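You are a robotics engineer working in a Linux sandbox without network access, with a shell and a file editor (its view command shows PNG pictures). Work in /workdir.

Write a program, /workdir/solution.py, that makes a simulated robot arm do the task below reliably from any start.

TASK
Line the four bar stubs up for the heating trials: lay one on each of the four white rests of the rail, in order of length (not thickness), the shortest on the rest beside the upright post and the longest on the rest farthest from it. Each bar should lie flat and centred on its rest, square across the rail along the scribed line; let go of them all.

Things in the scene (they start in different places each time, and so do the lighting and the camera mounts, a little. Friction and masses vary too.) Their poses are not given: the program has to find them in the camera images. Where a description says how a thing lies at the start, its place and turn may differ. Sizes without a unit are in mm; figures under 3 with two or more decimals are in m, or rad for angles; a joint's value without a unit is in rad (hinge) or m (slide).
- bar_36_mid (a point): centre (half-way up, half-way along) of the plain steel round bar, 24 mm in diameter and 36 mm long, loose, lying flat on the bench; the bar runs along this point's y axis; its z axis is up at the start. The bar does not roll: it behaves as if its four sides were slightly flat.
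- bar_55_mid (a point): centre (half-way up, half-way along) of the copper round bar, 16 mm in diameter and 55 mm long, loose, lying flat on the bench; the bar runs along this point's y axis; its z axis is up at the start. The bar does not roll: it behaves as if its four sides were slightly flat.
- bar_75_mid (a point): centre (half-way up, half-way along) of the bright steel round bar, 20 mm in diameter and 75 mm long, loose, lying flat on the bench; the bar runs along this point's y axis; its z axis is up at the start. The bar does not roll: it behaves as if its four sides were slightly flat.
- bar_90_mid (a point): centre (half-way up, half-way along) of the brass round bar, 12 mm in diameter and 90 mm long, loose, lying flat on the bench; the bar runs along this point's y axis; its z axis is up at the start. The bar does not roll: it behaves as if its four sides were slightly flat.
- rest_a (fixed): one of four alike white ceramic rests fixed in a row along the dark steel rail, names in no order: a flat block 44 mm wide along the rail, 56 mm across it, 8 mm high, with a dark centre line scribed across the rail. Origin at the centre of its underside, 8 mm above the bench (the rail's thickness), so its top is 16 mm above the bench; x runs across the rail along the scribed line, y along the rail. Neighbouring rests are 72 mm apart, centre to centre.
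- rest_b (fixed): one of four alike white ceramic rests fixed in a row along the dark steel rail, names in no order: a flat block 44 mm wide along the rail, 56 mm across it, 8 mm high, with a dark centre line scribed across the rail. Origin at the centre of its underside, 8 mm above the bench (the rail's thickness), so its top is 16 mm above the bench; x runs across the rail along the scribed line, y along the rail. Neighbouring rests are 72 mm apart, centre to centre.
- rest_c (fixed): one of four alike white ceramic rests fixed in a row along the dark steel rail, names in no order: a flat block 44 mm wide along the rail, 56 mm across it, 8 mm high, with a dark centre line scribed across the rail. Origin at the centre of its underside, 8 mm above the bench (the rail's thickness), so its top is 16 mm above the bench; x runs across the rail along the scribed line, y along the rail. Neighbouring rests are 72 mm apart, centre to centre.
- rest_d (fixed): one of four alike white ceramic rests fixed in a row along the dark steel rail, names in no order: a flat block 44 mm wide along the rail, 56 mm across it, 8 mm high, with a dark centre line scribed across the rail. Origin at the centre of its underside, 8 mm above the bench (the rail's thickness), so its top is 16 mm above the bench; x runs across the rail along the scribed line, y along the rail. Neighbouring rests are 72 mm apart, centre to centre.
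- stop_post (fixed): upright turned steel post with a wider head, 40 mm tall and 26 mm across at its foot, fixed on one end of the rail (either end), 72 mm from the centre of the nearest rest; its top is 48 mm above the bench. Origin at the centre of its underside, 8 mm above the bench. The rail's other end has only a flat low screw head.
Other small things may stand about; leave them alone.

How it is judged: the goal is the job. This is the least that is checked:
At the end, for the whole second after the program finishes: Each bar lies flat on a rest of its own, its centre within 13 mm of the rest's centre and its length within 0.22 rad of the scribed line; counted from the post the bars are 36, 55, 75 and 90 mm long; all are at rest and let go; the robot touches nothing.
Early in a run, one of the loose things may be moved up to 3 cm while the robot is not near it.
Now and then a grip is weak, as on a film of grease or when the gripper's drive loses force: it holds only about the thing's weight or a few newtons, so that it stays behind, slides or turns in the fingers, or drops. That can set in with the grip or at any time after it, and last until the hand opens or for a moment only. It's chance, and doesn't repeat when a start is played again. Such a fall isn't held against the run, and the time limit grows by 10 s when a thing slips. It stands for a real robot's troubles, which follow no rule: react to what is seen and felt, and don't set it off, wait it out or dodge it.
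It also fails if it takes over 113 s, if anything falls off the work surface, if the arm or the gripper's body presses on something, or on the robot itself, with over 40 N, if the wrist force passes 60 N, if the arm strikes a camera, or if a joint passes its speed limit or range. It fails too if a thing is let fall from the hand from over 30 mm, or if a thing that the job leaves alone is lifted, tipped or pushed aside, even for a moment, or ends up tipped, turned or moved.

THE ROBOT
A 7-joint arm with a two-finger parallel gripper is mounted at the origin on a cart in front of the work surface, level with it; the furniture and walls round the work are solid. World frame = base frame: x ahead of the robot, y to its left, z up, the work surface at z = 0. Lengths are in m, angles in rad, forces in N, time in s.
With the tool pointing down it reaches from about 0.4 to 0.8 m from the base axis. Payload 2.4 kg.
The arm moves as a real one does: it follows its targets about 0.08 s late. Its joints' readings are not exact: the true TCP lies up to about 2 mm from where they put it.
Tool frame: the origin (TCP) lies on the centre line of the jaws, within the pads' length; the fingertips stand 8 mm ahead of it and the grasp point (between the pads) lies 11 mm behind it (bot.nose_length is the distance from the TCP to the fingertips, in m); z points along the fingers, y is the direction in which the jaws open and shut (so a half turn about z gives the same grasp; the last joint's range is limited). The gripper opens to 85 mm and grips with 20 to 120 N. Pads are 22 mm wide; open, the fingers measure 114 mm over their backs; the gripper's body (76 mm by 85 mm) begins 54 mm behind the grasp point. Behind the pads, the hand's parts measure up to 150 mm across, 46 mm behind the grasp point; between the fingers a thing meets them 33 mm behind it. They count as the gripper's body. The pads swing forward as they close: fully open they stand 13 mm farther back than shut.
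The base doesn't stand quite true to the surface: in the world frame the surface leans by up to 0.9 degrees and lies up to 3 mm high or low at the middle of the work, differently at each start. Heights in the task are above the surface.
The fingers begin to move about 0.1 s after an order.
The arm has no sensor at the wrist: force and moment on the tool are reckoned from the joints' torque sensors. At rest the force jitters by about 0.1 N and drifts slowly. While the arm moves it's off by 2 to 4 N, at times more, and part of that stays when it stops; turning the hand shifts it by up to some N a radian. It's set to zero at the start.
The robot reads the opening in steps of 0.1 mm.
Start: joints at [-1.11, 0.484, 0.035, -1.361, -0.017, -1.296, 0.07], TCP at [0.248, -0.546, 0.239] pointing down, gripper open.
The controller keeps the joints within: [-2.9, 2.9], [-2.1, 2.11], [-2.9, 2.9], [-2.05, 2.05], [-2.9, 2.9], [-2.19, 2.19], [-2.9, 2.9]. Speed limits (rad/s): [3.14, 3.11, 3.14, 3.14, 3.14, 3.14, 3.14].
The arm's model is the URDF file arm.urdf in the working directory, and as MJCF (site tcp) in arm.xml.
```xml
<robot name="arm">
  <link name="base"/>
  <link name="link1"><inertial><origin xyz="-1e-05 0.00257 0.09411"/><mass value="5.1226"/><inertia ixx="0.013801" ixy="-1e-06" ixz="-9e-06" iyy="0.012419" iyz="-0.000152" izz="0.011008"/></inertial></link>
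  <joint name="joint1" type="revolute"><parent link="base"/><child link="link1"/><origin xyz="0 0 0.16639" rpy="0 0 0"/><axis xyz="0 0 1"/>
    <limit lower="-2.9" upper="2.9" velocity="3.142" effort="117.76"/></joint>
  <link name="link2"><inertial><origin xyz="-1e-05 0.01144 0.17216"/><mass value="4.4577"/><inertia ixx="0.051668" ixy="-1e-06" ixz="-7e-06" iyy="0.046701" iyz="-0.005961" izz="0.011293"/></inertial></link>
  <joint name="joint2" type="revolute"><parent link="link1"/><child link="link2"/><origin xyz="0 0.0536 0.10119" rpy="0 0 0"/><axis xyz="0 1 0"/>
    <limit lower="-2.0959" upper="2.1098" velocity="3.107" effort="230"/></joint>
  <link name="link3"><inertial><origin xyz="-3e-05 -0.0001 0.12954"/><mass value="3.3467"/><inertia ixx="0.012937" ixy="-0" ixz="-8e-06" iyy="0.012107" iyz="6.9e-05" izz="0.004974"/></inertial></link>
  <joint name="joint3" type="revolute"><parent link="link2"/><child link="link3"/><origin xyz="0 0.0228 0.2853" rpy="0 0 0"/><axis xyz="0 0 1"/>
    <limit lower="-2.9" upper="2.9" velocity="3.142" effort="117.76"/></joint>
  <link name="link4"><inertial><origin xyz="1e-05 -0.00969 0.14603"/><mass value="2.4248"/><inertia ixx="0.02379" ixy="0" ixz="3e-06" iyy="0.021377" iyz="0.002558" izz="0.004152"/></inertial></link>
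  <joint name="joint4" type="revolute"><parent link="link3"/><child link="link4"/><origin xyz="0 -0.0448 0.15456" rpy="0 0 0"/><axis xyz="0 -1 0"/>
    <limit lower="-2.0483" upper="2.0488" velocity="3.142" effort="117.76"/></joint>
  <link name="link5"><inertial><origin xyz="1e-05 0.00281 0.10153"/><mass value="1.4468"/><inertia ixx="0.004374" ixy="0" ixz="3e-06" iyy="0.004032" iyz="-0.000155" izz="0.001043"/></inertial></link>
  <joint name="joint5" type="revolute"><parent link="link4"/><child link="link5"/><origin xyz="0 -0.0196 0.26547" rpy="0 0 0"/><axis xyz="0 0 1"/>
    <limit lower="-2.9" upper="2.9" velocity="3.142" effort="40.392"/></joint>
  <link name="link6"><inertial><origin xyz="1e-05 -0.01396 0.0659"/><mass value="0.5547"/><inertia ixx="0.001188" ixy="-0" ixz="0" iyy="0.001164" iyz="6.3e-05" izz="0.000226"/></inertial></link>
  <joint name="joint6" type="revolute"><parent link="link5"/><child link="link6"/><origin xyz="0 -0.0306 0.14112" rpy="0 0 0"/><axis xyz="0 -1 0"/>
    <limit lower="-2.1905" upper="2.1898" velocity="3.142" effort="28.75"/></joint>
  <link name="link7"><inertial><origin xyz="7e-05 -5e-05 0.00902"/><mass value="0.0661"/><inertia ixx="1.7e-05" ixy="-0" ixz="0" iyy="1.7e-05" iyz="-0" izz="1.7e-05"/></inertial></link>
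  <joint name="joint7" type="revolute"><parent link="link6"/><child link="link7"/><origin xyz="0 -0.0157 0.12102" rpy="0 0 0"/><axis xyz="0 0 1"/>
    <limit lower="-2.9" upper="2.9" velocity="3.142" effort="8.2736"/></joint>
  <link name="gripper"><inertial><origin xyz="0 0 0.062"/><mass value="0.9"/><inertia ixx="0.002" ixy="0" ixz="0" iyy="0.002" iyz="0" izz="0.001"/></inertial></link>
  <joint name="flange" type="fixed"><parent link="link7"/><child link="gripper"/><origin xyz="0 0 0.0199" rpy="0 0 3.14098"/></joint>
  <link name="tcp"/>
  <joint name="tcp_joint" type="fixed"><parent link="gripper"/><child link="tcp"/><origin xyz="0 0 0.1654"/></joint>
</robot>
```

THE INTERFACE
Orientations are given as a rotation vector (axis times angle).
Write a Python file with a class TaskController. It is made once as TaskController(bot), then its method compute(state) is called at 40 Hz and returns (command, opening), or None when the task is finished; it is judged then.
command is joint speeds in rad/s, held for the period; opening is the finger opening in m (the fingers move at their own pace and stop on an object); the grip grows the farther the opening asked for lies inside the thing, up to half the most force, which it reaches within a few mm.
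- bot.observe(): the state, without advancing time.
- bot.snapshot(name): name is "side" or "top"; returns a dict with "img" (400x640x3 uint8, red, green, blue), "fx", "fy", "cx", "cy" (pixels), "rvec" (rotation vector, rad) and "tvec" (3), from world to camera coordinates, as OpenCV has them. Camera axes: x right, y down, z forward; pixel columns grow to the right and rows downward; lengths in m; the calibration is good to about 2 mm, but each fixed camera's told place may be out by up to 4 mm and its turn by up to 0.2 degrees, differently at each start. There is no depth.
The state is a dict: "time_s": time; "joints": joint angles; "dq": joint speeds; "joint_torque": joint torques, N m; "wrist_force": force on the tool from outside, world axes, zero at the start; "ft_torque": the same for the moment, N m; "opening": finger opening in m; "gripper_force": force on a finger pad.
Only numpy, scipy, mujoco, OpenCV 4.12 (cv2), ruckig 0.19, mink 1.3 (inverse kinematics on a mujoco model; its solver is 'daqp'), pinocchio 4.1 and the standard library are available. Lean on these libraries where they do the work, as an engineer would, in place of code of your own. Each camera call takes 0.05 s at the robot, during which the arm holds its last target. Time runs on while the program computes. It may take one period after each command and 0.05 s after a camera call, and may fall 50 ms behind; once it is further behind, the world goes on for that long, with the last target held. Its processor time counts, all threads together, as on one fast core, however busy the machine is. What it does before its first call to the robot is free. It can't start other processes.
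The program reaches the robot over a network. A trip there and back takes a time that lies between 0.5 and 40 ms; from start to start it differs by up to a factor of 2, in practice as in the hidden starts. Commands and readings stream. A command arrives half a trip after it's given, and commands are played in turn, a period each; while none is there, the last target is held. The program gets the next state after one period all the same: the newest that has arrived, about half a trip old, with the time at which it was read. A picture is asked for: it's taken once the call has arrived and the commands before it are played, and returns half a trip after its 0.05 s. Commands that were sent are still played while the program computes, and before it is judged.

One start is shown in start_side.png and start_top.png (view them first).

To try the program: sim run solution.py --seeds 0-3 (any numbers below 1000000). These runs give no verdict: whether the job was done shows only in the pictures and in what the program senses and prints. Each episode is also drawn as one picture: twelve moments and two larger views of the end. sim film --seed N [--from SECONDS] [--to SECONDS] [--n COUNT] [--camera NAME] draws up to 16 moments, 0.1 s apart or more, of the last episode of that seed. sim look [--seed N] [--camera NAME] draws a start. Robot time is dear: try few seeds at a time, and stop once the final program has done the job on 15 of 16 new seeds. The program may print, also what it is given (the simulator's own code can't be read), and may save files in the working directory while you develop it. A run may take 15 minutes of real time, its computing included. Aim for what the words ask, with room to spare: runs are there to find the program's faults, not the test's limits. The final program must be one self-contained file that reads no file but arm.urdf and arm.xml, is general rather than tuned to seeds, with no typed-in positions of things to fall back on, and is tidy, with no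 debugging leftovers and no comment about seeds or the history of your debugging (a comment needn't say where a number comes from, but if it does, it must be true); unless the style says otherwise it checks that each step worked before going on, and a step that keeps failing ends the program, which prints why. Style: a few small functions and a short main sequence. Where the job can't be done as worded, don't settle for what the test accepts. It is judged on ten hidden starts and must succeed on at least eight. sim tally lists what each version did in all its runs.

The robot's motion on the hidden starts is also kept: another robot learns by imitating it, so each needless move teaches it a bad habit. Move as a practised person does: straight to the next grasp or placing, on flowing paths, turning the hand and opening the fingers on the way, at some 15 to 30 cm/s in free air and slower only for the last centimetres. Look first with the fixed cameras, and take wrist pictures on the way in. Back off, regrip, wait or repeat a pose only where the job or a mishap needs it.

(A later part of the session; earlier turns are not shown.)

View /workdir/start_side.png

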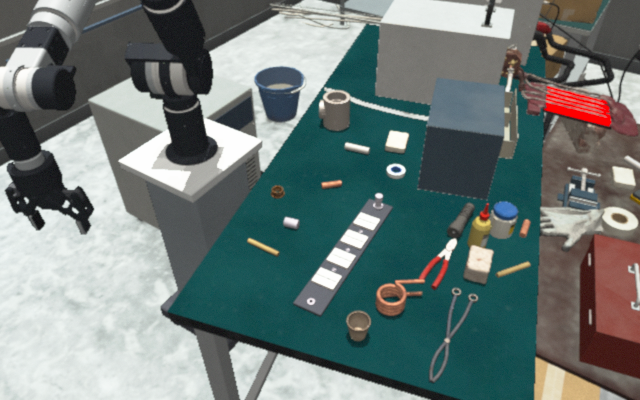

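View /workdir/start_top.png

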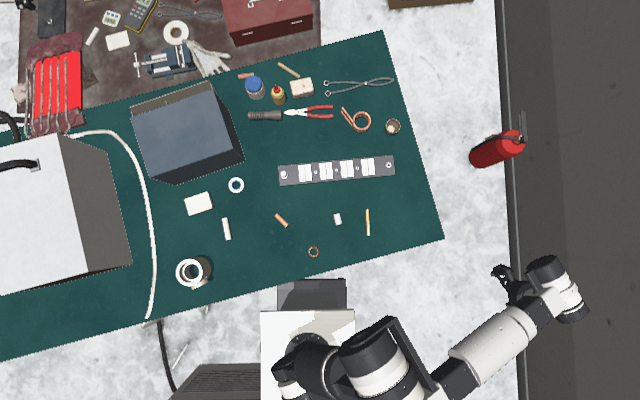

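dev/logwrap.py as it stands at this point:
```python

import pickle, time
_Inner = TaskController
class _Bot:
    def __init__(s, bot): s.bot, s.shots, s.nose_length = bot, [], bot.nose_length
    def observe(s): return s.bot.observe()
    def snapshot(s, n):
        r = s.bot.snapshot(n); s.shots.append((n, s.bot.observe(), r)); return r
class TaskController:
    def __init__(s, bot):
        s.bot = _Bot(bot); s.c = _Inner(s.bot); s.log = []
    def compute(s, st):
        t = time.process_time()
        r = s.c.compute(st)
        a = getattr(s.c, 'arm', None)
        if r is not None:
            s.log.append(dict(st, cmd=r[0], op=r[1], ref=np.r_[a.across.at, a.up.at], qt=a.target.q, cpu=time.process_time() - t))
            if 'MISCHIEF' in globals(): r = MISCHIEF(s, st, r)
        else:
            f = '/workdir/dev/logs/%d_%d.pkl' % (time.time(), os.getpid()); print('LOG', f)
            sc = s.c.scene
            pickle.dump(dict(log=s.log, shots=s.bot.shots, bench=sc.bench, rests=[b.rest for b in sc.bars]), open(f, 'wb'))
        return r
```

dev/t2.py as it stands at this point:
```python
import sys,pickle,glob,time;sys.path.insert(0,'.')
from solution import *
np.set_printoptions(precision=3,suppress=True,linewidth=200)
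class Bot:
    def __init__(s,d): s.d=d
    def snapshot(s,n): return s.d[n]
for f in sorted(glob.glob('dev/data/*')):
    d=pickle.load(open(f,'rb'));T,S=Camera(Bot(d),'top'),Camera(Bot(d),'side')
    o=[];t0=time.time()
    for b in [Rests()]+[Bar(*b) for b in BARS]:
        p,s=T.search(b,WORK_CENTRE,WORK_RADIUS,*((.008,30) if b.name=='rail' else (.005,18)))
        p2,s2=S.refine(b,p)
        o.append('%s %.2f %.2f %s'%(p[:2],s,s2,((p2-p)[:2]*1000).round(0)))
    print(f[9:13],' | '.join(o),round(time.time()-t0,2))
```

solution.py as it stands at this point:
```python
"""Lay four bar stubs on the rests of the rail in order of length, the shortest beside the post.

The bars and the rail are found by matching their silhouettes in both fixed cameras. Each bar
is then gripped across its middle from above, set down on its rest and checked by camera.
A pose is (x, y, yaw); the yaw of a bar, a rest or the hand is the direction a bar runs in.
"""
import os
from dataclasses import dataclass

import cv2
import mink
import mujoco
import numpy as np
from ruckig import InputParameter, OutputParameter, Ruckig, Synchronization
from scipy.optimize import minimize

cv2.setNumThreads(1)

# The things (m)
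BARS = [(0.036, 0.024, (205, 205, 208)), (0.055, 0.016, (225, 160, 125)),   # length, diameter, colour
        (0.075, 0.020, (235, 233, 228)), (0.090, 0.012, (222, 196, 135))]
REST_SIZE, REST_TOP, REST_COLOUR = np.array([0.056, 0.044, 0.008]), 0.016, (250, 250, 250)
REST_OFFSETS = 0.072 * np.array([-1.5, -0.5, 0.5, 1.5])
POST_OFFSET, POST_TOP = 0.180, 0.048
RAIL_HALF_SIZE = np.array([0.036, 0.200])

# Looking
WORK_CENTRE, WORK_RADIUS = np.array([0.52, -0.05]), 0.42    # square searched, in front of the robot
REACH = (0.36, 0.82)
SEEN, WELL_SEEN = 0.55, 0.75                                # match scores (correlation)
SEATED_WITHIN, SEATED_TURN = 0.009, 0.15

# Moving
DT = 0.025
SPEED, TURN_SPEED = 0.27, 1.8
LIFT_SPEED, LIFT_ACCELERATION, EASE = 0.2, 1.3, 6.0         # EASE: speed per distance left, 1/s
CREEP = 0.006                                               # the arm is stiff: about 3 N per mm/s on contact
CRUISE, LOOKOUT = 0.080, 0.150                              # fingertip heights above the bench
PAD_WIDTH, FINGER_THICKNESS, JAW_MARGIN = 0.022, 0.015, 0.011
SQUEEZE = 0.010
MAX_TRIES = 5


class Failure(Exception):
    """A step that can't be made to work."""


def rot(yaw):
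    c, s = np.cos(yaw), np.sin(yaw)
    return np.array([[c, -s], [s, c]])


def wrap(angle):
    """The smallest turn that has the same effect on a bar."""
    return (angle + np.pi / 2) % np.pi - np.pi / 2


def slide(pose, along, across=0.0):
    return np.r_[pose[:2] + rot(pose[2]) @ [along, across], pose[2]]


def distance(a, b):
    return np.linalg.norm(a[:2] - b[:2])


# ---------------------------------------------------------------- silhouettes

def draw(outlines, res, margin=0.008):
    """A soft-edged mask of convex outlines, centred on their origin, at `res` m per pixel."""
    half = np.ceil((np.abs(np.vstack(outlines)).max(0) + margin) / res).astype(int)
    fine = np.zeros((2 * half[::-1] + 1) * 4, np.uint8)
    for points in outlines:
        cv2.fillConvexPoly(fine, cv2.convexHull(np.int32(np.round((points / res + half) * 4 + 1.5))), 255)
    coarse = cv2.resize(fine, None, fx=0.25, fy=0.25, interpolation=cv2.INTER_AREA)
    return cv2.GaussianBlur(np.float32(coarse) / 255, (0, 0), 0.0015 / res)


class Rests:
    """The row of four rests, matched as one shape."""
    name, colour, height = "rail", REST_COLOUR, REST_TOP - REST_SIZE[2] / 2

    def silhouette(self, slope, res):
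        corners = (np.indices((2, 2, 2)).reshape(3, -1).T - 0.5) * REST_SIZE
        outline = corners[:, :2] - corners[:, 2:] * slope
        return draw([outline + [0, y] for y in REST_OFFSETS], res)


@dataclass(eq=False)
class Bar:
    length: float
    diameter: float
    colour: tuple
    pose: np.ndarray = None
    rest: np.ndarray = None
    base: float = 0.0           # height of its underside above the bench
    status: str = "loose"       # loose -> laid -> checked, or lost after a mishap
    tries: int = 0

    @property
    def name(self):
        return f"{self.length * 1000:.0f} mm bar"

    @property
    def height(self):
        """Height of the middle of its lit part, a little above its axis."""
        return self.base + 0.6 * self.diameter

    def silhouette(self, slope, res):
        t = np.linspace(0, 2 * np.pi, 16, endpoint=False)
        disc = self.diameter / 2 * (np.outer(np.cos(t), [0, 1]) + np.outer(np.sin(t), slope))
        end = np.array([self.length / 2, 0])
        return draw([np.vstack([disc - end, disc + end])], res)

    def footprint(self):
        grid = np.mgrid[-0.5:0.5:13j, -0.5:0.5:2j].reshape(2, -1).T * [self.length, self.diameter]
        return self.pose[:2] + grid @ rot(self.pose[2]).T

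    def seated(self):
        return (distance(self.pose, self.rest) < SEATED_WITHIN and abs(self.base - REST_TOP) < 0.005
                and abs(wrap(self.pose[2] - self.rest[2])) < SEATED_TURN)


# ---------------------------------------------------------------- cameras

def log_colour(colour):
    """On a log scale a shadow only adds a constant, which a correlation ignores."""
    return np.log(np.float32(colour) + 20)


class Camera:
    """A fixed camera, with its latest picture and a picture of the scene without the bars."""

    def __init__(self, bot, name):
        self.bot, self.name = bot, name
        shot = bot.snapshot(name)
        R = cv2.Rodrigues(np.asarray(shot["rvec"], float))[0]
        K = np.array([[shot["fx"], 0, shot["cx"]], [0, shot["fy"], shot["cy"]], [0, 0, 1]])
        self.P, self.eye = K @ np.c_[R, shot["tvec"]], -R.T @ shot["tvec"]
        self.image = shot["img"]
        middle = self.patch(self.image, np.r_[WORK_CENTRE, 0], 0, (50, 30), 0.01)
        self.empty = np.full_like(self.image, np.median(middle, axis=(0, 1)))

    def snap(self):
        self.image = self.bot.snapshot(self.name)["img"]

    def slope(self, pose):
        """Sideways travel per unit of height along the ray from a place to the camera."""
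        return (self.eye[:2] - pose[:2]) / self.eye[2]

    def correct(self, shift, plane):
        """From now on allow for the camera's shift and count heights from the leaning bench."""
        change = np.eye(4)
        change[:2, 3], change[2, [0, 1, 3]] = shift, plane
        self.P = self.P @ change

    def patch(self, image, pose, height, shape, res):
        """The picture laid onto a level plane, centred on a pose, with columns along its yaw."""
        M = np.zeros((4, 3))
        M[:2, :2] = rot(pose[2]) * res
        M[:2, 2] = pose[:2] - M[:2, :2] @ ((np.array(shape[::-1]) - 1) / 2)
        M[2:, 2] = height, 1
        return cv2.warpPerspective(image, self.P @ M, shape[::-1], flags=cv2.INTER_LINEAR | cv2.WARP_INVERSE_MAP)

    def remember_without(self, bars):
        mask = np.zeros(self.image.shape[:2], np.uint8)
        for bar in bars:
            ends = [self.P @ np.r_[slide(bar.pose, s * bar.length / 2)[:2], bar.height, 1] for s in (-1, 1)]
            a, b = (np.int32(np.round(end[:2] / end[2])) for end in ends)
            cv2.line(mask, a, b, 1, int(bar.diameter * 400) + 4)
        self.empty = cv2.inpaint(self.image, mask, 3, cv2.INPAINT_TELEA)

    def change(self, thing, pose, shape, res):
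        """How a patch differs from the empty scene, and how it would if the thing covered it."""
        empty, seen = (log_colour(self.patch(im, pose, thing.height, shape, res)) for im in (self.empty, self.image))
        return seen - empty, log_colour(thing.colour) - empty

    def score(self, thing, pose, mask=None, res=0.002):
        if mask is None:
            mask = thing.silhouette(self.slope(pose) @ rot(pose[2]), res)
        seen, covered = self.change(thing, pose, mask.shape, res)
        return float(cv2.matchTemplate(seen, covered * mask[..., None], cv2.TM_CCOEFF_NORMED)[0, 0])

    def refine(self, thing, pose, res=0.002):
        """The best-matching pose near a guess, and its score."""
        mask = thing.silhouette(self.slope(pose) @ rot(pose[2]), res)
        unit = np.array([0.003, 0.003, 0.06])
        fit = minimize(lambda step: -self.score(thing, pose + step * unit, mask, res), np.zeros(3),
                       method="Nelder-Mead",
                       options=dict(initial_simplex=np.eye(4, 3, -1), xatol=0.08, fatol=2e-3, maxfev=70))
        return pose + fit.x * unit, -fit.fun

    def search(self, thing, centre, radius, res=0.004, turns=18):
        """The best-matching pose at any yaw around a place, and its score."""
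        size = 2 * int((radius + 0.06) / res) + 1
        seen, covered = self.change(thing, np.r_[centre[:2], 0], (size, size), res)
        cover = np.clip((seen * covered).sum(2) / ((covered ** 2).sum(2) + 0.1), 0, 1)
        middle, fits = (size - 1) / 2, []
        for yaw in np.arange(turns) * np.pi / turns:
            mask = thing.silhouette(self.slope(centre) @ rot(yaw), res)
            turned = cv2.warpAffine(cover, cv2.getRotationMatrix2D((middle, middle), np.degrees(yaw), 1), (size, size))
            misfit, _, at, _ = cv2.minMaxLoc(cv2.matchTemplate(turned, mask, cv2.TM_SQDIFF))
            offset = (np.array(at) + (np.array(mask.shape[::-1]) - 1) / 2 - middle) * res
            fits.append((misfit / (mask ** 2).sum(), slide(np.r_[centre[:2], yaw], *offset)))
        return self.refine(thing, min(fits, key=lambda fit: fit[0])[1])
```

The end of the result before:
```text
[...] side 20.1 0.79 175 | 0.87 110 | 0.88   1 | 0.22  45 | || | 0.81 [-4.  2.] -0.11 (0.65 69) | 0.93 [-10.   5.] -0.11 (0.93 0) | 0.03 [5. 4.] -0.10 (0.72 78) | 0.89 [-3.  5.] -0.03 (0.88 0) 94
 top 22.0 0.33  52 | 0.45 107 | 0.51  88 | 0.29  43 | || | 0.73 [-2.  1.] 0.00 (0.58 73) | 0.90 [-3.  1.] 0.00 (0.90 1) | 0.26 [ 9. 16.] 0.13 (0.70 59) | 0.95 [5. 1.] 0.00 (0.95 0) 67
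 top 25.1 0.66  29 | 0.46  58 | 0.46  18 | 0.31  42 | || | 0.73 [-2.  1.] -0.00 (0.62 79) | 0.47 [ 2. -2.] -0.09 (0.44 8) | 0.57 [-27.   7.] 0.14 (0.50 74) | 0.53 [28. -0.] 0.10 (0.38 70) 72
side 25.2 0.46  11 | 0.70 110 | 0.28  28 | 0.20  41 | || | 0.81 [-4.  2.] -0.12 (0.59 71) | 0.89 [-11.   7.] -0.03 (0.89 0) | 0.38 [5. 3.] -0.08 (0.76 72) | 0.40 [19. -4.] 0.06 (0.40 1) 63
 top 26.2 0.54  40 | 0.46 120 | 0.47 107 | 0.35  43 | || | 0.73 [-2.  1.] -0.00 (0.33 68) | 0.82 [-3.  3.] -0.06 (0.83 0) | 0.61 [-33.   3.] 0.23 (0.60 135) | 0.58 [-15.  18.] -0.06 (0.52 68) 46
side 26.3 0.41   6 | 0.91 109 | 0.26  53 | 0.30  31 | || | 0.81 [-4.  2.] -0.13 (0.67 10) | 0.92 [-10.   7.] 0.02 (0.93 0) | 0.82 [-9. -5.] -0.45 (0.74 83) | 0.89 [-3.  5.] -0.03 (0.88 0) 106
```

```bash
cd /workdir; python - <<'E'
s=open('solution.py').read()
a=s.index("    def score(self, thing")
s=s[:a]+'''    def mask(self, thing, pose, res=FINE):
        return thing.silhouette(self.slope(pose) @ rot(pose[2]), res)

    def score(self, thing, pose, mask):
        """Correlation between the change seen and the change the thing would make at this pose."""
        seen, covered = self.change(thing, pose, mask.shape, FINE)
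        a, b = (x.reshape(-1, 3) - np.float32(cv2.mean(x)[:3]) for x in (seen, covered * mask[..., None]))
        return float(np.vdot(a, b) / np.sqrt(np.vdot(a, a) * np.vdot(b, b) + 1e-9))

    def search(self, thing, centre, radius, res=0.004, turns=15):
        """A rough pose of the thing, at any yaw, within reach and about `radius` from a place."""
        n, half = int(radius / res), int((radius + 0.06) / res)
        seen, covered = self.change(thing, np.r_[centre[:2], 0], (2 * half + 1,) * 2, res)
        cover = np.clip((seen * covered).sum(2) / ((covered ** 2).sum(2) + 0.1), 0, 1)
        steps = np.arange(-half, half + 1) * res
        cover[np.hypot(centre[0] + steps, centre[1] + steps[:, None]) > MAX_REACH] = 0
        fits = []
        for yaw in np.arange(turns) * np.pi / turns:
            pose = np.r_[centre[:2], yaw]
            mask = self.mask(thing, pose, res)
            size = np.array(mask.shape[::-1]) + 2 * n
            turned = cv2.warpAffine(cover, np.c_[rot(yaw), half - rot(yaw) @ (size - 1) / 2], size,
                                    flags=cv2.INTER_LINEAR | cv2.WARP_INVERSE_MAP)
            misfit, _, at, _ = cv2.minMaxLoc(cv2.matchTemplate(turned, mask, cv2.TM_SQDIFF))
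            fits.append((misfit / (mask ** 2).sum(), slide(pose, *(np.array(at) - n) * res)))
        return min(fits, key=lambda fit: fit[0])[1]


def match(cameras, thing, guess):
    """The pose near a guess that fits the cameras' pictures best, and its score."""
    masks = [camera.mask(thing, guess) for camera in cameras]
    unit = np.array([0.003, 0.003, 0.06])

    def misfit(step):
        return -np.mean([camera.score(thing, guess + step * unit, mask) for camera, mask in zip(cameras, masks)])

    fit = minimize(misfit, np.zeros(3), method="Nelder-Mead", bounds=[(-6, 6)] * 3,
                   options=dict(initial_simplex=np.eye(4, 3, -1), xatol=0.1, fatol=3e-3, maxfev=60))
    return guess + fit.x * unit, -fit.fun


# ---------------------------------------------------------------- the scene

class Bench:
    """The bench as a plane in the robot's frame, estimated from both cameras and from touches."""

    def __init__(self, top, side, sightings):
        """Share the cameras' disagreement out between the plane and a shift of each camera."""
        rows = [np.c_[np.outer(side.slope(a) - top.slope(a), self.lever(a)), np.eye(2), -np.eye(2)]
                for a, _ in sightings]
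        gaps = [(a - b)[:2] for a, b in sightings]
        spread = np.array([0.007, 0.007, 0.002, 0.0025, 0.0025, 0.0035, 0.0035])
        A, noise = np.vstack(rows), 0.001
        cov = np.linalg.inv(A.T @ A / noise ** 2 + np.diag(spread ** -2.0))
        fit = cov @ A.T @ np.hstack(gaps) / noise ** 2
        self.plane = fit[:3]
        self.cov = cov[:3, :3] + np.diag([0.002, 0.002, 0.001]) ** 2    # plus the arm's own errors
        for camera, shift in (top, fit[3:5]), (side, fit[5:]):
            camera.correct(shift, np.r_[self.plane[:2], self.level(np.zeros(2))])

    @staticmethod
    def lever(pose):
        return np.r_[pose[:2] - WORK_CENTRE, 1]

    def level(self, pose):
        return self.lever(pose) @ self.plane

    def doubt(self, pose):
        """How far the bench may be from `level` (2.5 standard deviations)."""
        return 2.5 * np.sqrt(self.lever(pose) @ self.cov @ self.lever(pose))

    def touched(self, pose, z):
        lever = self.lever(pose)
        gain = self.cov @ lever / (lever @ self.cov @ lever + 0.0006 ** 2)
        self.plane = self.plane + gain * (z - self.level(pose))
        self.cov = self.cov - np.outer(gain, lever @ self.cov)


class Scene:
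    """What is known of the bench, the rail and the bars."""

    def __init__(self, bot):
        self.top, self.side = Camera(bot, "top"), Camera(bot, "side")
        self.bars = [Bar(*size) for size in BARS]

    def survey(self):
        """Find everything in the first pictures and give each bar its rest."""
        things = [Rests(), *self.bars]
        sightings = [self.sight(thing) for thing in things]
        self.bench = Bench(self.top, self.side, sightings)
        self.rail, *poses = (match([self.top], thing, a)[0] for thing, (a, _) in zip(things, sightings))
        self.rail[2] = wrap(self.rail[2])
        away = -self.post_end()
        for bar, pose, offset in zip(self.bars, poses, REST_OFFSETS):
            bar.pose, bar.rest = pose, slide(self.rail, 0, away * offset)
        for camera in self.top, self.side:
            camera.remember_without(self.bars)
        plan = np.float32(self.top.patch(self.top.empty, np.r_[WORK_CENTRE, 0], 0.008, (451, 451), FINE))
        not_green = cv2.erode(np.uint8(plan[..., 0] > 0.92 * plan[..., 1]), np.ones((2, 2)))
        self.clutter = WORK_CENTRE + (np.argwhere(not_green)[:, ::-1] - 225.5) * FINE

    def sight(self, thing):
        """Where the top camera and the side camera each see a thing."""
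        rough = self.top.search(thing, WORK_CENTRE, WORK_RADIUS, *thing.search_grid)
        a, score = match([self.top], thing, rough)
        if score < WELL_SEEN:
            raise Failure(f"can't find the {thing.name}")
        b, score = match([self.side], thing, a)
        return a, b if score > SEEN else a

    def post_end(self):
        """The end of the rail (-1 or 1) where the cameras see the post's bright head."""
        def brightness(end):
            head = slide(self.rail, 0, end * POST_OFFSET)
            return sum(c.patch(c.image, head, POST_TOP, (5, 5), FINE).mean() for c in (self.top, self.side))
        return max((-1, 1), key=brightness)

    def off_rail(self, pose):
        """How far a place lies outside the rail's outline (negative inside it)."""
        return (np.abs((pose - self.rail)[:2] @ rot(self.rail[2])) - RAIL_HALF_SIZE).max()

    def is_other_bar(self, bar, pose):
        return any(other is not bar and other.status != "lost" and other.covers(pose) for other in self.bars)

    def follow(self, bar):
        """Update a bar on the bench from the side picture. Tells whether it is seen there."""
        score = self.side.score(bar, bar.pose, self.side.mask(bar, bar.pose))
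        if score < 0.9:
            pose, better = match([self.side], bar, self.side.search(bar, bar.pose, 0.045))
            if better > max(score + 0.05, WELL_SEEN) and not self.is_other_bar(bar, pose):
                bar.pose, score = pose, better
        return score > SEEN

    def check_laid(self, camera):
        """Tick off the bars that this camera's picture shows seated on their rests."""
        for bar in self.having("laid"):
            pose, score = match([camera], bar, bar.rest)
            if score > SEEN and bar.seated(pose):
                bar.pose, bar.status = pose, "checked"

    def locate(self, bar, radius):
        """Look in both pictures for a bar that may lie on the bench, the rail or a rest."""
        cameras, fits = (self.top, self.side), []
        for base in 0.0, RAIL_TOP, REST_TOP:
            trial = replace(bar, base=base)
            for guess in [bar.rest, *(camera.search(trial, bar.pose, radius) for camera in cameras)]:
                possible = self.off_rail(guess) < 0.02 if base else self.off_rail(guess) > 0
                if possible and not self.is_other_bar(bar, guess):
                    fits.append((*match(cameras, trial, guess), base))
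        pose, score, base = max(fits, key=lambda fit: fit[1], default=(None, 0, 0))
        if score > SEEN:
            bar.pose, bar.base = pose, base
            bar.status = "checked" if bar.seated(pose) else "found"
        return score > SEEN

    def grip_place(self, bar):
        """Where along a bar to grip it (its middle if the fingers fit there), and the gap beside it."""
        points = [other.outline() for other in self.bars if other is not bar]
        if bar.base < REST_TOP:
            points.append(self.clutter)
        along, across = ((np.vstack(points) - bar.pose[:2]) @ rot(bar.pose[2])).T
        room = bar.length / 2 - PAD_WIDTH / 2
        places = [(s, np.abs(across[np.abs(along - s) < PAD_WIDTH / 2 + 0.003]).min(initial=1) - bar.diameter / 2)
                  for s in np.linspace(-room, room, 9)]
        return max(places, key=lambda p: min(p[1], FINGER_THICKNESS + JAW_MARGIN) - 0.2 * abs(p[0]))

    def having(self, *statuses):
        return [bar for bar in self.bars if bar.status in statuses]


# ---------------------------------------------------------------- the arm

def pad_setback(opening):
    """How far the fingertips stand back from their shut position; they swing on 57 mm links."""
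    return 0.057 - np.sqrt(0.057 ** 2 - (opening / 2 - 0.005) ** 2)


class Arm:
    """Moves the hand, pointing down. Its motions are generators that yield one command per period.

    Travel over the bench (`pose`) and height (`z`, of the shut fingertips) run side by side,
    so that lifting, crossing and lowering blend into one arc.
    """

    def __init__(self, bot):
        folder = os.path.dirname(os.path.abspath(globals().get("__file__", "solution.py")))
        model = mujoco.MjModel.from_xml_path(os.path.join(folder, "arm.xml"))
        self.state, self.nose = bot.observe(), bot.nose_length
        self.target, self.actual = mink.Configuration(model), mink.Configuration(model)
        self.target.update(self.state["joints"])
        self.tool = mink.FrameTask("tcp", "site", position_cost=1.0, orientation_cost=0.3)
        self.elbow = mink.PostureTask(model, cost=[0, 0, 0.02, 0, 0, 0, 0])
        self.limits = [mink.ConfigurationLimit(model, min_distance_from_limits=0.02),
                       mink.VelocityLimit(model, {f"joint{i}": 2.5 for i in range(1, 8)})]
        self.home, self.z = self.measure()
        self.z_goal, self.z_speed, self.z_slow = self.z, 0.0, None
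        self.otg, self.path, self.path_out = Ruckig(3, DT), InputParameter(3), OutputParameter(3)
        self.path.current_position = self.home
        self.path.max_acceleration, self.path.max_jerk = [0.9, 0.9, 6.0], [6.0, 6.0, 40.0]
        self.path.synchronization = Synchronization.Phase
        self.time_to_go = 0.0
        self.opening = 0.085
        self.forces = deque([0.0], maxlen=12)

    @property
    def pose(self):
        return np.array(self.path.current_position)

    def measure(self):
        """The hand's pose and height according to the joints."""
        self.actual.update(self.state["joints"])
        T = self.actual.get_transform_frame_to_world("tcp", "site").as_matrix()
        return np.r_[T[:2, 3], np.arctan2(T[1, 0], T[0, 0])], T[2, 3] - self.nose

    def tick(self):
        """Advance the motion by one period."""
        if self.time_to_go > 0:
            self.otg.update(self.path, self.path_out)
            self.path_out.pass_to_input(self.path)
            self.time_to_go = max(self.path_out.trajectory.duration - self.path_out.time, 0.0)
        left = self.z_goal - self.z
        fast_part = abs(left) if self.z_slow is None else self.z - self.z_slow
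        speed = np.sign(left) * min(np.clip(EASE * fast_part, CREEP, LIFT_SPEED), abs(left) / DT)
        self.z_speed += np.clip(speed - self.z_speed, -LIFT_ACCELERATION * DT, LIFT_ACCELERATION * DT)
        self.z += self.z_speed * DT

        x, y, yaw = self.pose
        self.tool.set_target(mink.SE3.from_rotation_and_translation(
            mink.SO3.from_rpy_radians(np.pi, 0, yaw), np.array([x, y, self.z + self.nose])))
        # Close to the base the elbow runs out of bend, so it swings sideways.
        swing = -0.14 * np.logaddexp(0, (0.455 - np.hypot(x, y)) / 0.015)
        posture = self.target.q
        posture[2] += np.clip(swing - posture[2], -DT, DT)
        self.elbow.set_target(posture)
        speeds = mink.solve_ik(self.target, [self.tool, self.elbow], DT, "daqp", 1e-6, limits=self.limits)
        self.target.integrate_inplace(speeds, DT)
        yield speeds, self.opening
        self.forces.append(self.state["wrist_force"][2])

    def until(self, done, timeout=10.0):
        for _ in range(round(timeout / DT)):
            if done():
                return
            yield from self.tick()

    def pause(self, seconds):
        yield from self.until(lambda: False, seconds)

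    def head_for(self, pose):
        way = np.abs(pose[:2] - self.pose[:2]) + 1e-6
        self.path.target_position = pose
        self.path.max_velocity = [SPEED * way.max() / np.linalg.norm(way)] * 2 + [TURN_SPEED]
        self.time_to_go = np.inf

    def travel(self, pose, z, opening, stop=lambda: False):
        """Lift clear and cross over to a pose at height `z`; returns when it is time to start down."""
        clear = min(self.z + 0.022, z - 0.015)
        self.z_goal, self.z_slow = z, None
        yield from self.until(lambda: self.z > clear or stop())
        if not stop():
            self.opening = opening
            self.head_for(pose)
            yield from self.until(lambda: (self.time_to_go < 0.2 and self.z > z - 0.015) or stop())

    def pushed_up(self):
        baseline = np.median(list(self.forces)[:-3] or 0)
        return self.forces[-1] - baseline > 3.5 + 40 * abs(self.z_speed)

    def lower(self, z, slow_from, stop=lambda: False):
        """Go down to `z`, creeping below `slow_from`, and stop at a contact. Tells whether there was one."""
        self.z_goal, self.z_slow = z, slow_from
        yield from self.until(lambda: self.pushed_up() or stop() or self.measure()[1] < z + 0.0007)
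        contact = self.pushed_up()
        if contact:
            self.step_to(self.measure()[1])
        return contact

    def step_to(self, z):
        """Hold a height a few millimetres away, at once."""
        self.z = self.z_goal = z
        self.z_speed, self.z_slow = 0.0, None

    def holds(self, bar):
        return -0.007 < self.state["opening"] - bar.diameter < 0.003


# ---------------------------------------------------------------- the job

def plan_grip(scene, bar):
    """The hand's pose and opening for a grip, its offset along the bar, and whether room is tight."""
    bar.pose[2] = bar.rest[2] + wrap(bar.pose[2] - bar.rest[2])
    offset, gap = scene.grip_place(bar)
    margin = np.clip((gap - FINGER_THICKNESS) / 2, 0.005, JAW_MARGIN)
    tight = gap < FINGER_THICKNESS + margin + 0.004
    return slide(bar.pose, offset), bar.diameter + 2 * margin, offset, tight


def approach(scene, arm, bar):
    """Bring the open hand over a bar, with a look on the way in. Tells whether the bar is there."""
    pose, opening, *_ = plan_grip(scene, bar)
    cruise = scene.bench.level(pose) + CRUISE
    yield from arm.travel(pose, cruise, opening)
    if bar.status == "found":
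        return True
    scene.side.snap()
    seen = [other for other in scene.having("loose") if scene.follow(other)]
    if bar not in seen or scene.off_rail(bar.pose) < 0.015:
        return False
    moved, arm.opening, *_ = plan_grip(scene, bar)
    if not np.allclose(moved, pose):
        yield from arm.travel(moved, cruise, arm.opening)
    return True


def grip(scene, arm, bar):
    """Lower the fingers round a bar and close them. Returns the grip (offset, height) or None."""
    pose, _, offset, tight = plan_grip(scene, bar)
    level, doubt = scene.bench.level(pose) + bar.base, scene.bench.doubt(pose)
    setback, depth = pad_setback(arm.opening), bar.diameter / 4
    # The fingertips must end between the bench and the bar's axis; if that is in doubt, feel for the bench.
    feel = bar.base == 0 and (doubt > depth or bar.tries > 1)
    z = level - setback - doubt - 0.005 if feel else level + depth
    slow_from = level - setback + doubt if feel else z
    if tight or bar.base:
        slow_from = max(slow_from, scene.bench.level(pose) + REST_TOP + doubt)
    if (yield from arm.lower(z, slow_from)):
        touch = arm.z + setback
        if touch - level > bar.diameter / 2 + doubt:
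            return None
        if not tight and not bar.base and touch - level < doubt + 0.003:
            scene.bench.touched(pose, touch)
        arm.step_to(touch + 0.0015)
    arm.opening = bar.diameter - SQUEEZE
    yield from arm.pause(0.1)
    if scene.having("laid"):
        scene.top.snap()
        scene.check_laid(scene.top)
    yield from arm.until(lambda: arm.state["gripper_force"] > 30 and arm.holds(bar), 0.45)
    return (offset, arm.z - scene.bench.level(pose) - bar.base) if arm.holds(bar) else None


def lay(scene, arm, bar, offset, height):
    """Carry the gripped bar to its rest and set it down. Tells whether it stayed in the hand."""
    def dropped():
        return not arm.holds(bar)

    pose, level = slide(bar.rest, offset), scene.bench.level(bar.rest)
    yield from arm.travel(pose, level + CRUISE, arm.opening, dropped)
    if not dropped():
        z, doubt = level + REST_TOP + height, min(scene.bench.doubt(pose), 0.0025)
        yield from arm.lower(z - doubt - 0.002, z + doubt, dropped)
    return not dropped()


def let_go(arm, bar):
    arm.step_to(arm.measure()[1])
    arm.opening = bar.diameter + 2 * JAW_MARGIN
    yield from arm.until(lambda: arm.state["opening"] > bar.diameter + 0.004, 1.0)


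def move_bar(scene, arm, bar):
    """One try at taking a bar to its rest; the bar's status tells how it went."""
    if not (yield from approach(scene, arm, bar)):
        print(f"The {bar.name} is not in plain sight.")
        bar.status = "lost"
        return
    held = yield from grip(scene, arm, bar)
    if held is None:
        print(f"The grip on the {bar.name} missed.")
        bar.status = "lost"
        yield from let_go(arm, bar)
    elif (yield from lay(scene, arm, bar, *held)):
        bar.pose, bar.base, bar.status = bar.rest.copy(), REST_TOP, "laid"
        yield from let_go(arm, bar)
    else:
        print(f"The {bar.name} slipped out of the hand.")
        hand = arm.measure()[0]
        bar.pose, bar.base = slide(hand, -held[0]), 0.0
        bar.status = "loose" if scene.off_rail(hand) > 0.03 else "lost"
        yield from arm.travel(hand, scene.bench.level(hand) + CRUISE, arm.opening)
        arm.opening = bar.diameter + 2 * JAW_MARGIN
        yield from arm.pause(0.3)


def look_from(scene, arm, pose):
    yield from arm.travel(pose, scene.bench.level(pose) + LOOKOUT, arm.opening)
    yield from arm.until(lambda: arm.time_to_go == 0)
    scene.top.snap()
    scene.side.snap()


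def find(scene, arm, bar):
    """Swing the arm out of the cameras' way, further if need be, and look for a bar."""
    bearing = max(np.arctan2(bar.pose[1], bar.pose[0]) - 0.55, np.arctan2(arm.home[1], arm.home[0]))
    aside = np.r_[0.52 * np.cos(bearing), 0.52 * np.sin(bearing), arm.pose[2]]
    for pose, radius in (aside, 0.15), (np.r_[arm.home[:2], arm.pose[2]], WORK_RADIUS):
        yield from look_from(scene, arm, pose)
        if scene.locate(bar, radius):
            return
    raise Failure(f"can't find the {bar.name} again")


def withdraw(scene, arm):
    """Draw the hand up and back from the rail and check the bars laid last."""
    pose = arm.pose
    pose[:2] *= max(1 - 0.12 / np.hypot(*pose[:2]), 0.47 / np.hypot(*pose[:2]))
    yield from look_from(scene, arm, pose)
    for camera in scene.top, scene.side:
        scene.check_laid(camera)
    for bar in scene.having("laid"):
        print(f"The {bar.name} isn't seen seated on its rest.")
        bar.status = "lost"


def next_bar(scene, arm):
    """The nearest bar still to be laid; one with little room round it waits for its neighbours."""
    return min(scene.having("loose", "found"),
               key=lambda bar: (plan_grip(scene, bar)[3], distance(bar.pose, arm.pose)))


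def job(scene, arm):
    scene.survey()
    while len(scene.having("checked")) < len(scene.bars):
        if scene.having("lost"):
            yield from find(scene, arm, scene.having("lost")[0])
        elif scene.having("loose", "found"):
            bar = next_bar(scene, arm)
            bar.tries += 1
            if bar.tries > MAX_TRIES:
                raise Failure(f"the {bar.name} is not on its rest after {MAX_TRIES} tries")
            yield from move_bar(scene, arm, bar)
        else:
            yield from withdraw(scene, arm)
    errors = ", ".join(f"{distance(bar.pose, bar.rest) * 1000:.0f}" for bar in scene.bars)
    print(f"Done: the bars lie on their rests, off centre by {errors} mm.")


class TaskController:
    def __init__(self, bot):
        self.scene, self.arm = Scene(bot), Arm(bot)
        self.steps = job(self.scene, self.arm)

    def compute(self, state):
        self.arm.state = state
        try:
            return next(self.steps, None)
        except Failure as reason:
            print(f"Stopped: {reason}.")
            return None
'''
s=s.replace("from dataclasses import dataclass","from collections import deque\nfrom dataclasses import dataclass, replace")
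s=s.replace("RAIL_HALF_SIZE = np.array([0.036, 0.200])","RAIL_HALF_SIZE, RAIL_TOP = np.array([0.036, 0.200]), 0.008")
s=s.replace("""np.array([0.52, -0.05]), 0.42    # square searched, in front of the robot
REACH = (0.36, 0.82)
SEEN, WELL_SEEN = 0.55, 0.75 ""","""np.array([0.52, -0.05]), 0.45    # the area searched, in front of the robot
MAX_REACH = 0.81
FINE = 0.002                                                # m per pixel for fine matching
SEEN, WELL_SEEN = 0.60, 0.72 """)
s=s.replace('''REST_SIZE[2] / 2

''','''REST_SIZE[2] / 2
    search_grid = 0.008, 30     # m per pixel, number of yaws

''')
s=s.replace("""    tries: int = 0
""","""    tries: int = 0
    search_grid = 0.006, 15
""")
s=s.replace("# loose -> laid -> checked, or lost after a mishap","# loose -> laid -> checked; after a mishap lost -> found -> laid")
a=s.index("    def footprint");b=s.index("# ---------------------------------------------------------------- cameras")
s=s[:a]+'''    def outline(self):
        grid = np.mgrid[-0.5:0.5:19j, -0.5:0.5:3j].reshape(2, -1).T * [self.length, self.diameter]
        return self.pose[:2] + grid @ rot(self.pose[2]).T

    def covers(self, pose):
        return np.all(np.abs((pose - self.pose)[:2] @ rot(self.pose[2])) < [self.length / 2, self.diameter / 2])

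    def seated(self, pose):
        return (self.base == REST_TOP and distance(pose, self.rest) < SEATED_WITHIN
                and abs(wrap(pose[2] - self.rest[2])) < SEATED_TURN)


'''+s[b:]
open('solution.py','w').write(s)
s=open('dev/logwrap.py').read()
s=s.replace("np.r_[a.across.at, a.up.at]","np.r_[a.pose, a.z]").replace("bench=sc.bench,","bench=np.zeros(3),")
s=s.replace("import pickle, time","""import pickle, time
_lower = Arm.lower
def _lw(s, z, slow, *a):
    t0 = s.state['time_s']
    r = yield from _lower(s, z, slow, *a)
    b = _SC[0].bench; l = b.level(s.pose)
    print('  lower %.2f-%.2f goal %.1f slow %.1f contact %s at %.1f (+setback %.1f) doubt %.1f op %.1f gf %.0f' % (t0, s.state['time_s'], (z-l)*1e3, (slow-l)*1e3, r, (s.measure()[1]-l)*1e3, pad_setback(s.state['opening'])*1e3, b.doubt(s.pose)*1e3, s.state['opening']*1e3, s.state['gripper_force']))
    return r
Arm.lower = _lw
_SC = []""").replace("s.log = []","s.log = []; _SC.append(s.c.scene)")
open('dev/logwrap.py','w').write(s)
E
cat > dev/t2.py <<'E'
import sys,pickle,glob,time;sys.path.insert(0,'.')
from solution import *
np.set_printoptions(precision=1,suppress=True,linewidth=200)
class Bot:
    def __init__(s,d): s.d=d
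    def snapshot(s,n): return s.d[n]
for f in sorted(glob.glob('dev/data/*')):
    d=pickle.load(open(f,'rb'));t0=time.process_time();S=Scene(Bot(d));S.survey();t=time.process_time()-t0
    br=[[round(c.patch(c.image,slide(S.rail,0,e*POST_OFFSET),POST_TOP,(5,5),FINE).mean()) for c in (S.top,S.side)] for e in (-1,1)]
    t0=time.process_time();match([S.side],S.bars[2],S.side.search(S.bars[2],S.bars[2].pose,.045));t2=time.process_time()-t0
    print(f[9:13],S.bench.plane*1e3,br,'gaps',np.array([S.grip_place(b) for b in S.bars]).T.ravel()*1e3,'side',[round(S.side.score(b,b.pose,S.side.mask(b,b.pose)),2) for b in S.bars],round(t,2),round(t2,3))
E
OMP_NUM_THREADS=1 python dev/t2.py
```

```text
s000 [1.1 9.7 1.9] [[233, 229], [168, 62]] gaps [  0.    0.    0.    0.  169.2  89.6 178.6 123.1] side [0.95, 0.96, 0.95, 0.97] 0.62 0.028
s001 [-4.7 -3.2 -0.9] [[230, 217], [179, 56]] gaps [  0.    0.    0.    0.   43.1 147.6  48.3 117.8] side [0.95, 0.96, 0.96, 0.97] 0.55 0.024
s002 [ 8.3 13.1 -0.2] [[144, 118], [230, 227]] gaps [  0.    0.    0.    0.   65.2 592.5  76.6  54.5] side [0.94, 0.91, 0.96, 0.91] 0.48 0.022
s003 [13.8 -7.4 -1. ] [[154, 119], [243, 223]] gaps [  0.    0.    0.    0.  264.9  97.9  71.1 146.1] side [0.93, 0.96, 0.96, 0.96] 0.41 0.026
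s004 [-1.6  5.1  0.4] [[244, 233], [199, 73]] gaps [  0.    0.    0.    0.  233.6 127.1 131.1  85.4] side [0.95, 0.96, 0.95, 0.95] 0.39 0.022
s005 [ 0.7 15.9  0.8] [[249, 235], [189, 67]] gaps [  0.    0.    0.    0.  101.8 179.1  78.1 105. ] side [0.95, 0.94, 0.97, 0.94] 0.36 0.017
s006 [-5.9 -3.3  1.1] [[160, 118], [248, 242]] gaps [  0.    0.    0.    0.  270.4  52.4  80.7  32.7] side [0.96, 0.94, 0.97, 0.97] 0.4 0.023
s007 [ 7.  10.3  1.6] [[244, 223], [160, 71]] gaps [  0.    0.    0.    0.   83.7 179.3 242.6  57.6] side [0.9, 0.92, 0.96, 0.95] 0.36 0.02
s008 [ 1.5 -1.  -0.6] [[171, 119], [249, 228]] gaps [  0.    0.    0.    0.  272.   69.3  76.9  87.5] side [0.94, 0.95, 0.96, 0.97] 0.39 0.019
s009 [-2.5 -0.6  0.9] [[247, 228], [187, 79]] gaps [  0.    0.    0.    0.   93.3 123.3 137.5 183.9] side [0.95, 0.96, 0.94, 0.95] 0.41 0.02
s010 [-5.7 11.6  2.4] [[160, 126], [223, 197]] gaps [  0.    0.    0.    0.  125.7 134.2 166.6  72.5] side [0.95, 0.95, 0.97, 0.97] 0.39 0.02
s011 [ 8.  -0.  -0.6] [[146, 121], [238, 230]] gaps [  0.    0.    0.    0.  178.9 169.4  65.2  96.9] side [0.96, 0.96, 0.97, 0.96] 0.45 0.024
s012 [11.6 -5.5  0.1] [[180, 115], [250, 236]] gaps [  0.    0.    0.    0.  240.8 126.8 195.2 125.1] side [0.9, 0.94, 0.96, 0.93] 0.39 0.018
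s013 [-4.1  2.8  1.9] [[173, 122], [242, 224]] gaps [  0.    0.    0.    0.   92.8 165.8 302.3  68.6] side [0.96, 0.94, 0.96, 0.96] 0.38 0.015
s014 [ 8.5 -7.7 -1.8] [[134, 111], [233, 222]] gaps [  0.    0.    0.    0.   76.7 120.4  92.4  64.2] side [0.96, 0.94, 0.96, 0.95] 0.37 0.017
s015 [ 5.2  7.4 -0.1] [[248, 246], [198, 62]] gaps [  0.    0.    0.    0.  184.5  70.3 164.6  60.6] side [0.95, 0.95, 0.96, 0.95] 0.37 0.018
s016 [  6.9 -10.5  -0.1] [[248, 239], [191, 62]] gaps [  0.    0.    0.    0.   59.5  48.4  64.1 158.2] side [0.93, 0.95, 0.97, 0.97] 0.34 0.018
s017 [ 6.8  9.1 -0.8] [[232, 219], [165, 54]] gaps [  0.    0.    0.    0.  180.6 105.2 194.6 100.9] side [0.95, 0.93, 0.97, 0.96] 0.46 0.017
s018 [3.5 7.4 1.4] [[234, 232], [153, 61]] gaps [  0.    0.    0.    0.  130.5 113.1 182.5  70.5] side [0.94, 0.95, 0.95, 0.94] 0.45 0.019
s019 [ 7.   5.2 -1.1] [[176, 115], [232, 224]] gaps [  0.    0.    0.    0.   81.6 179.2 140.5 163.9] side [0.95, 0.96, 0.97, 0.94] 0.44 0.029
```

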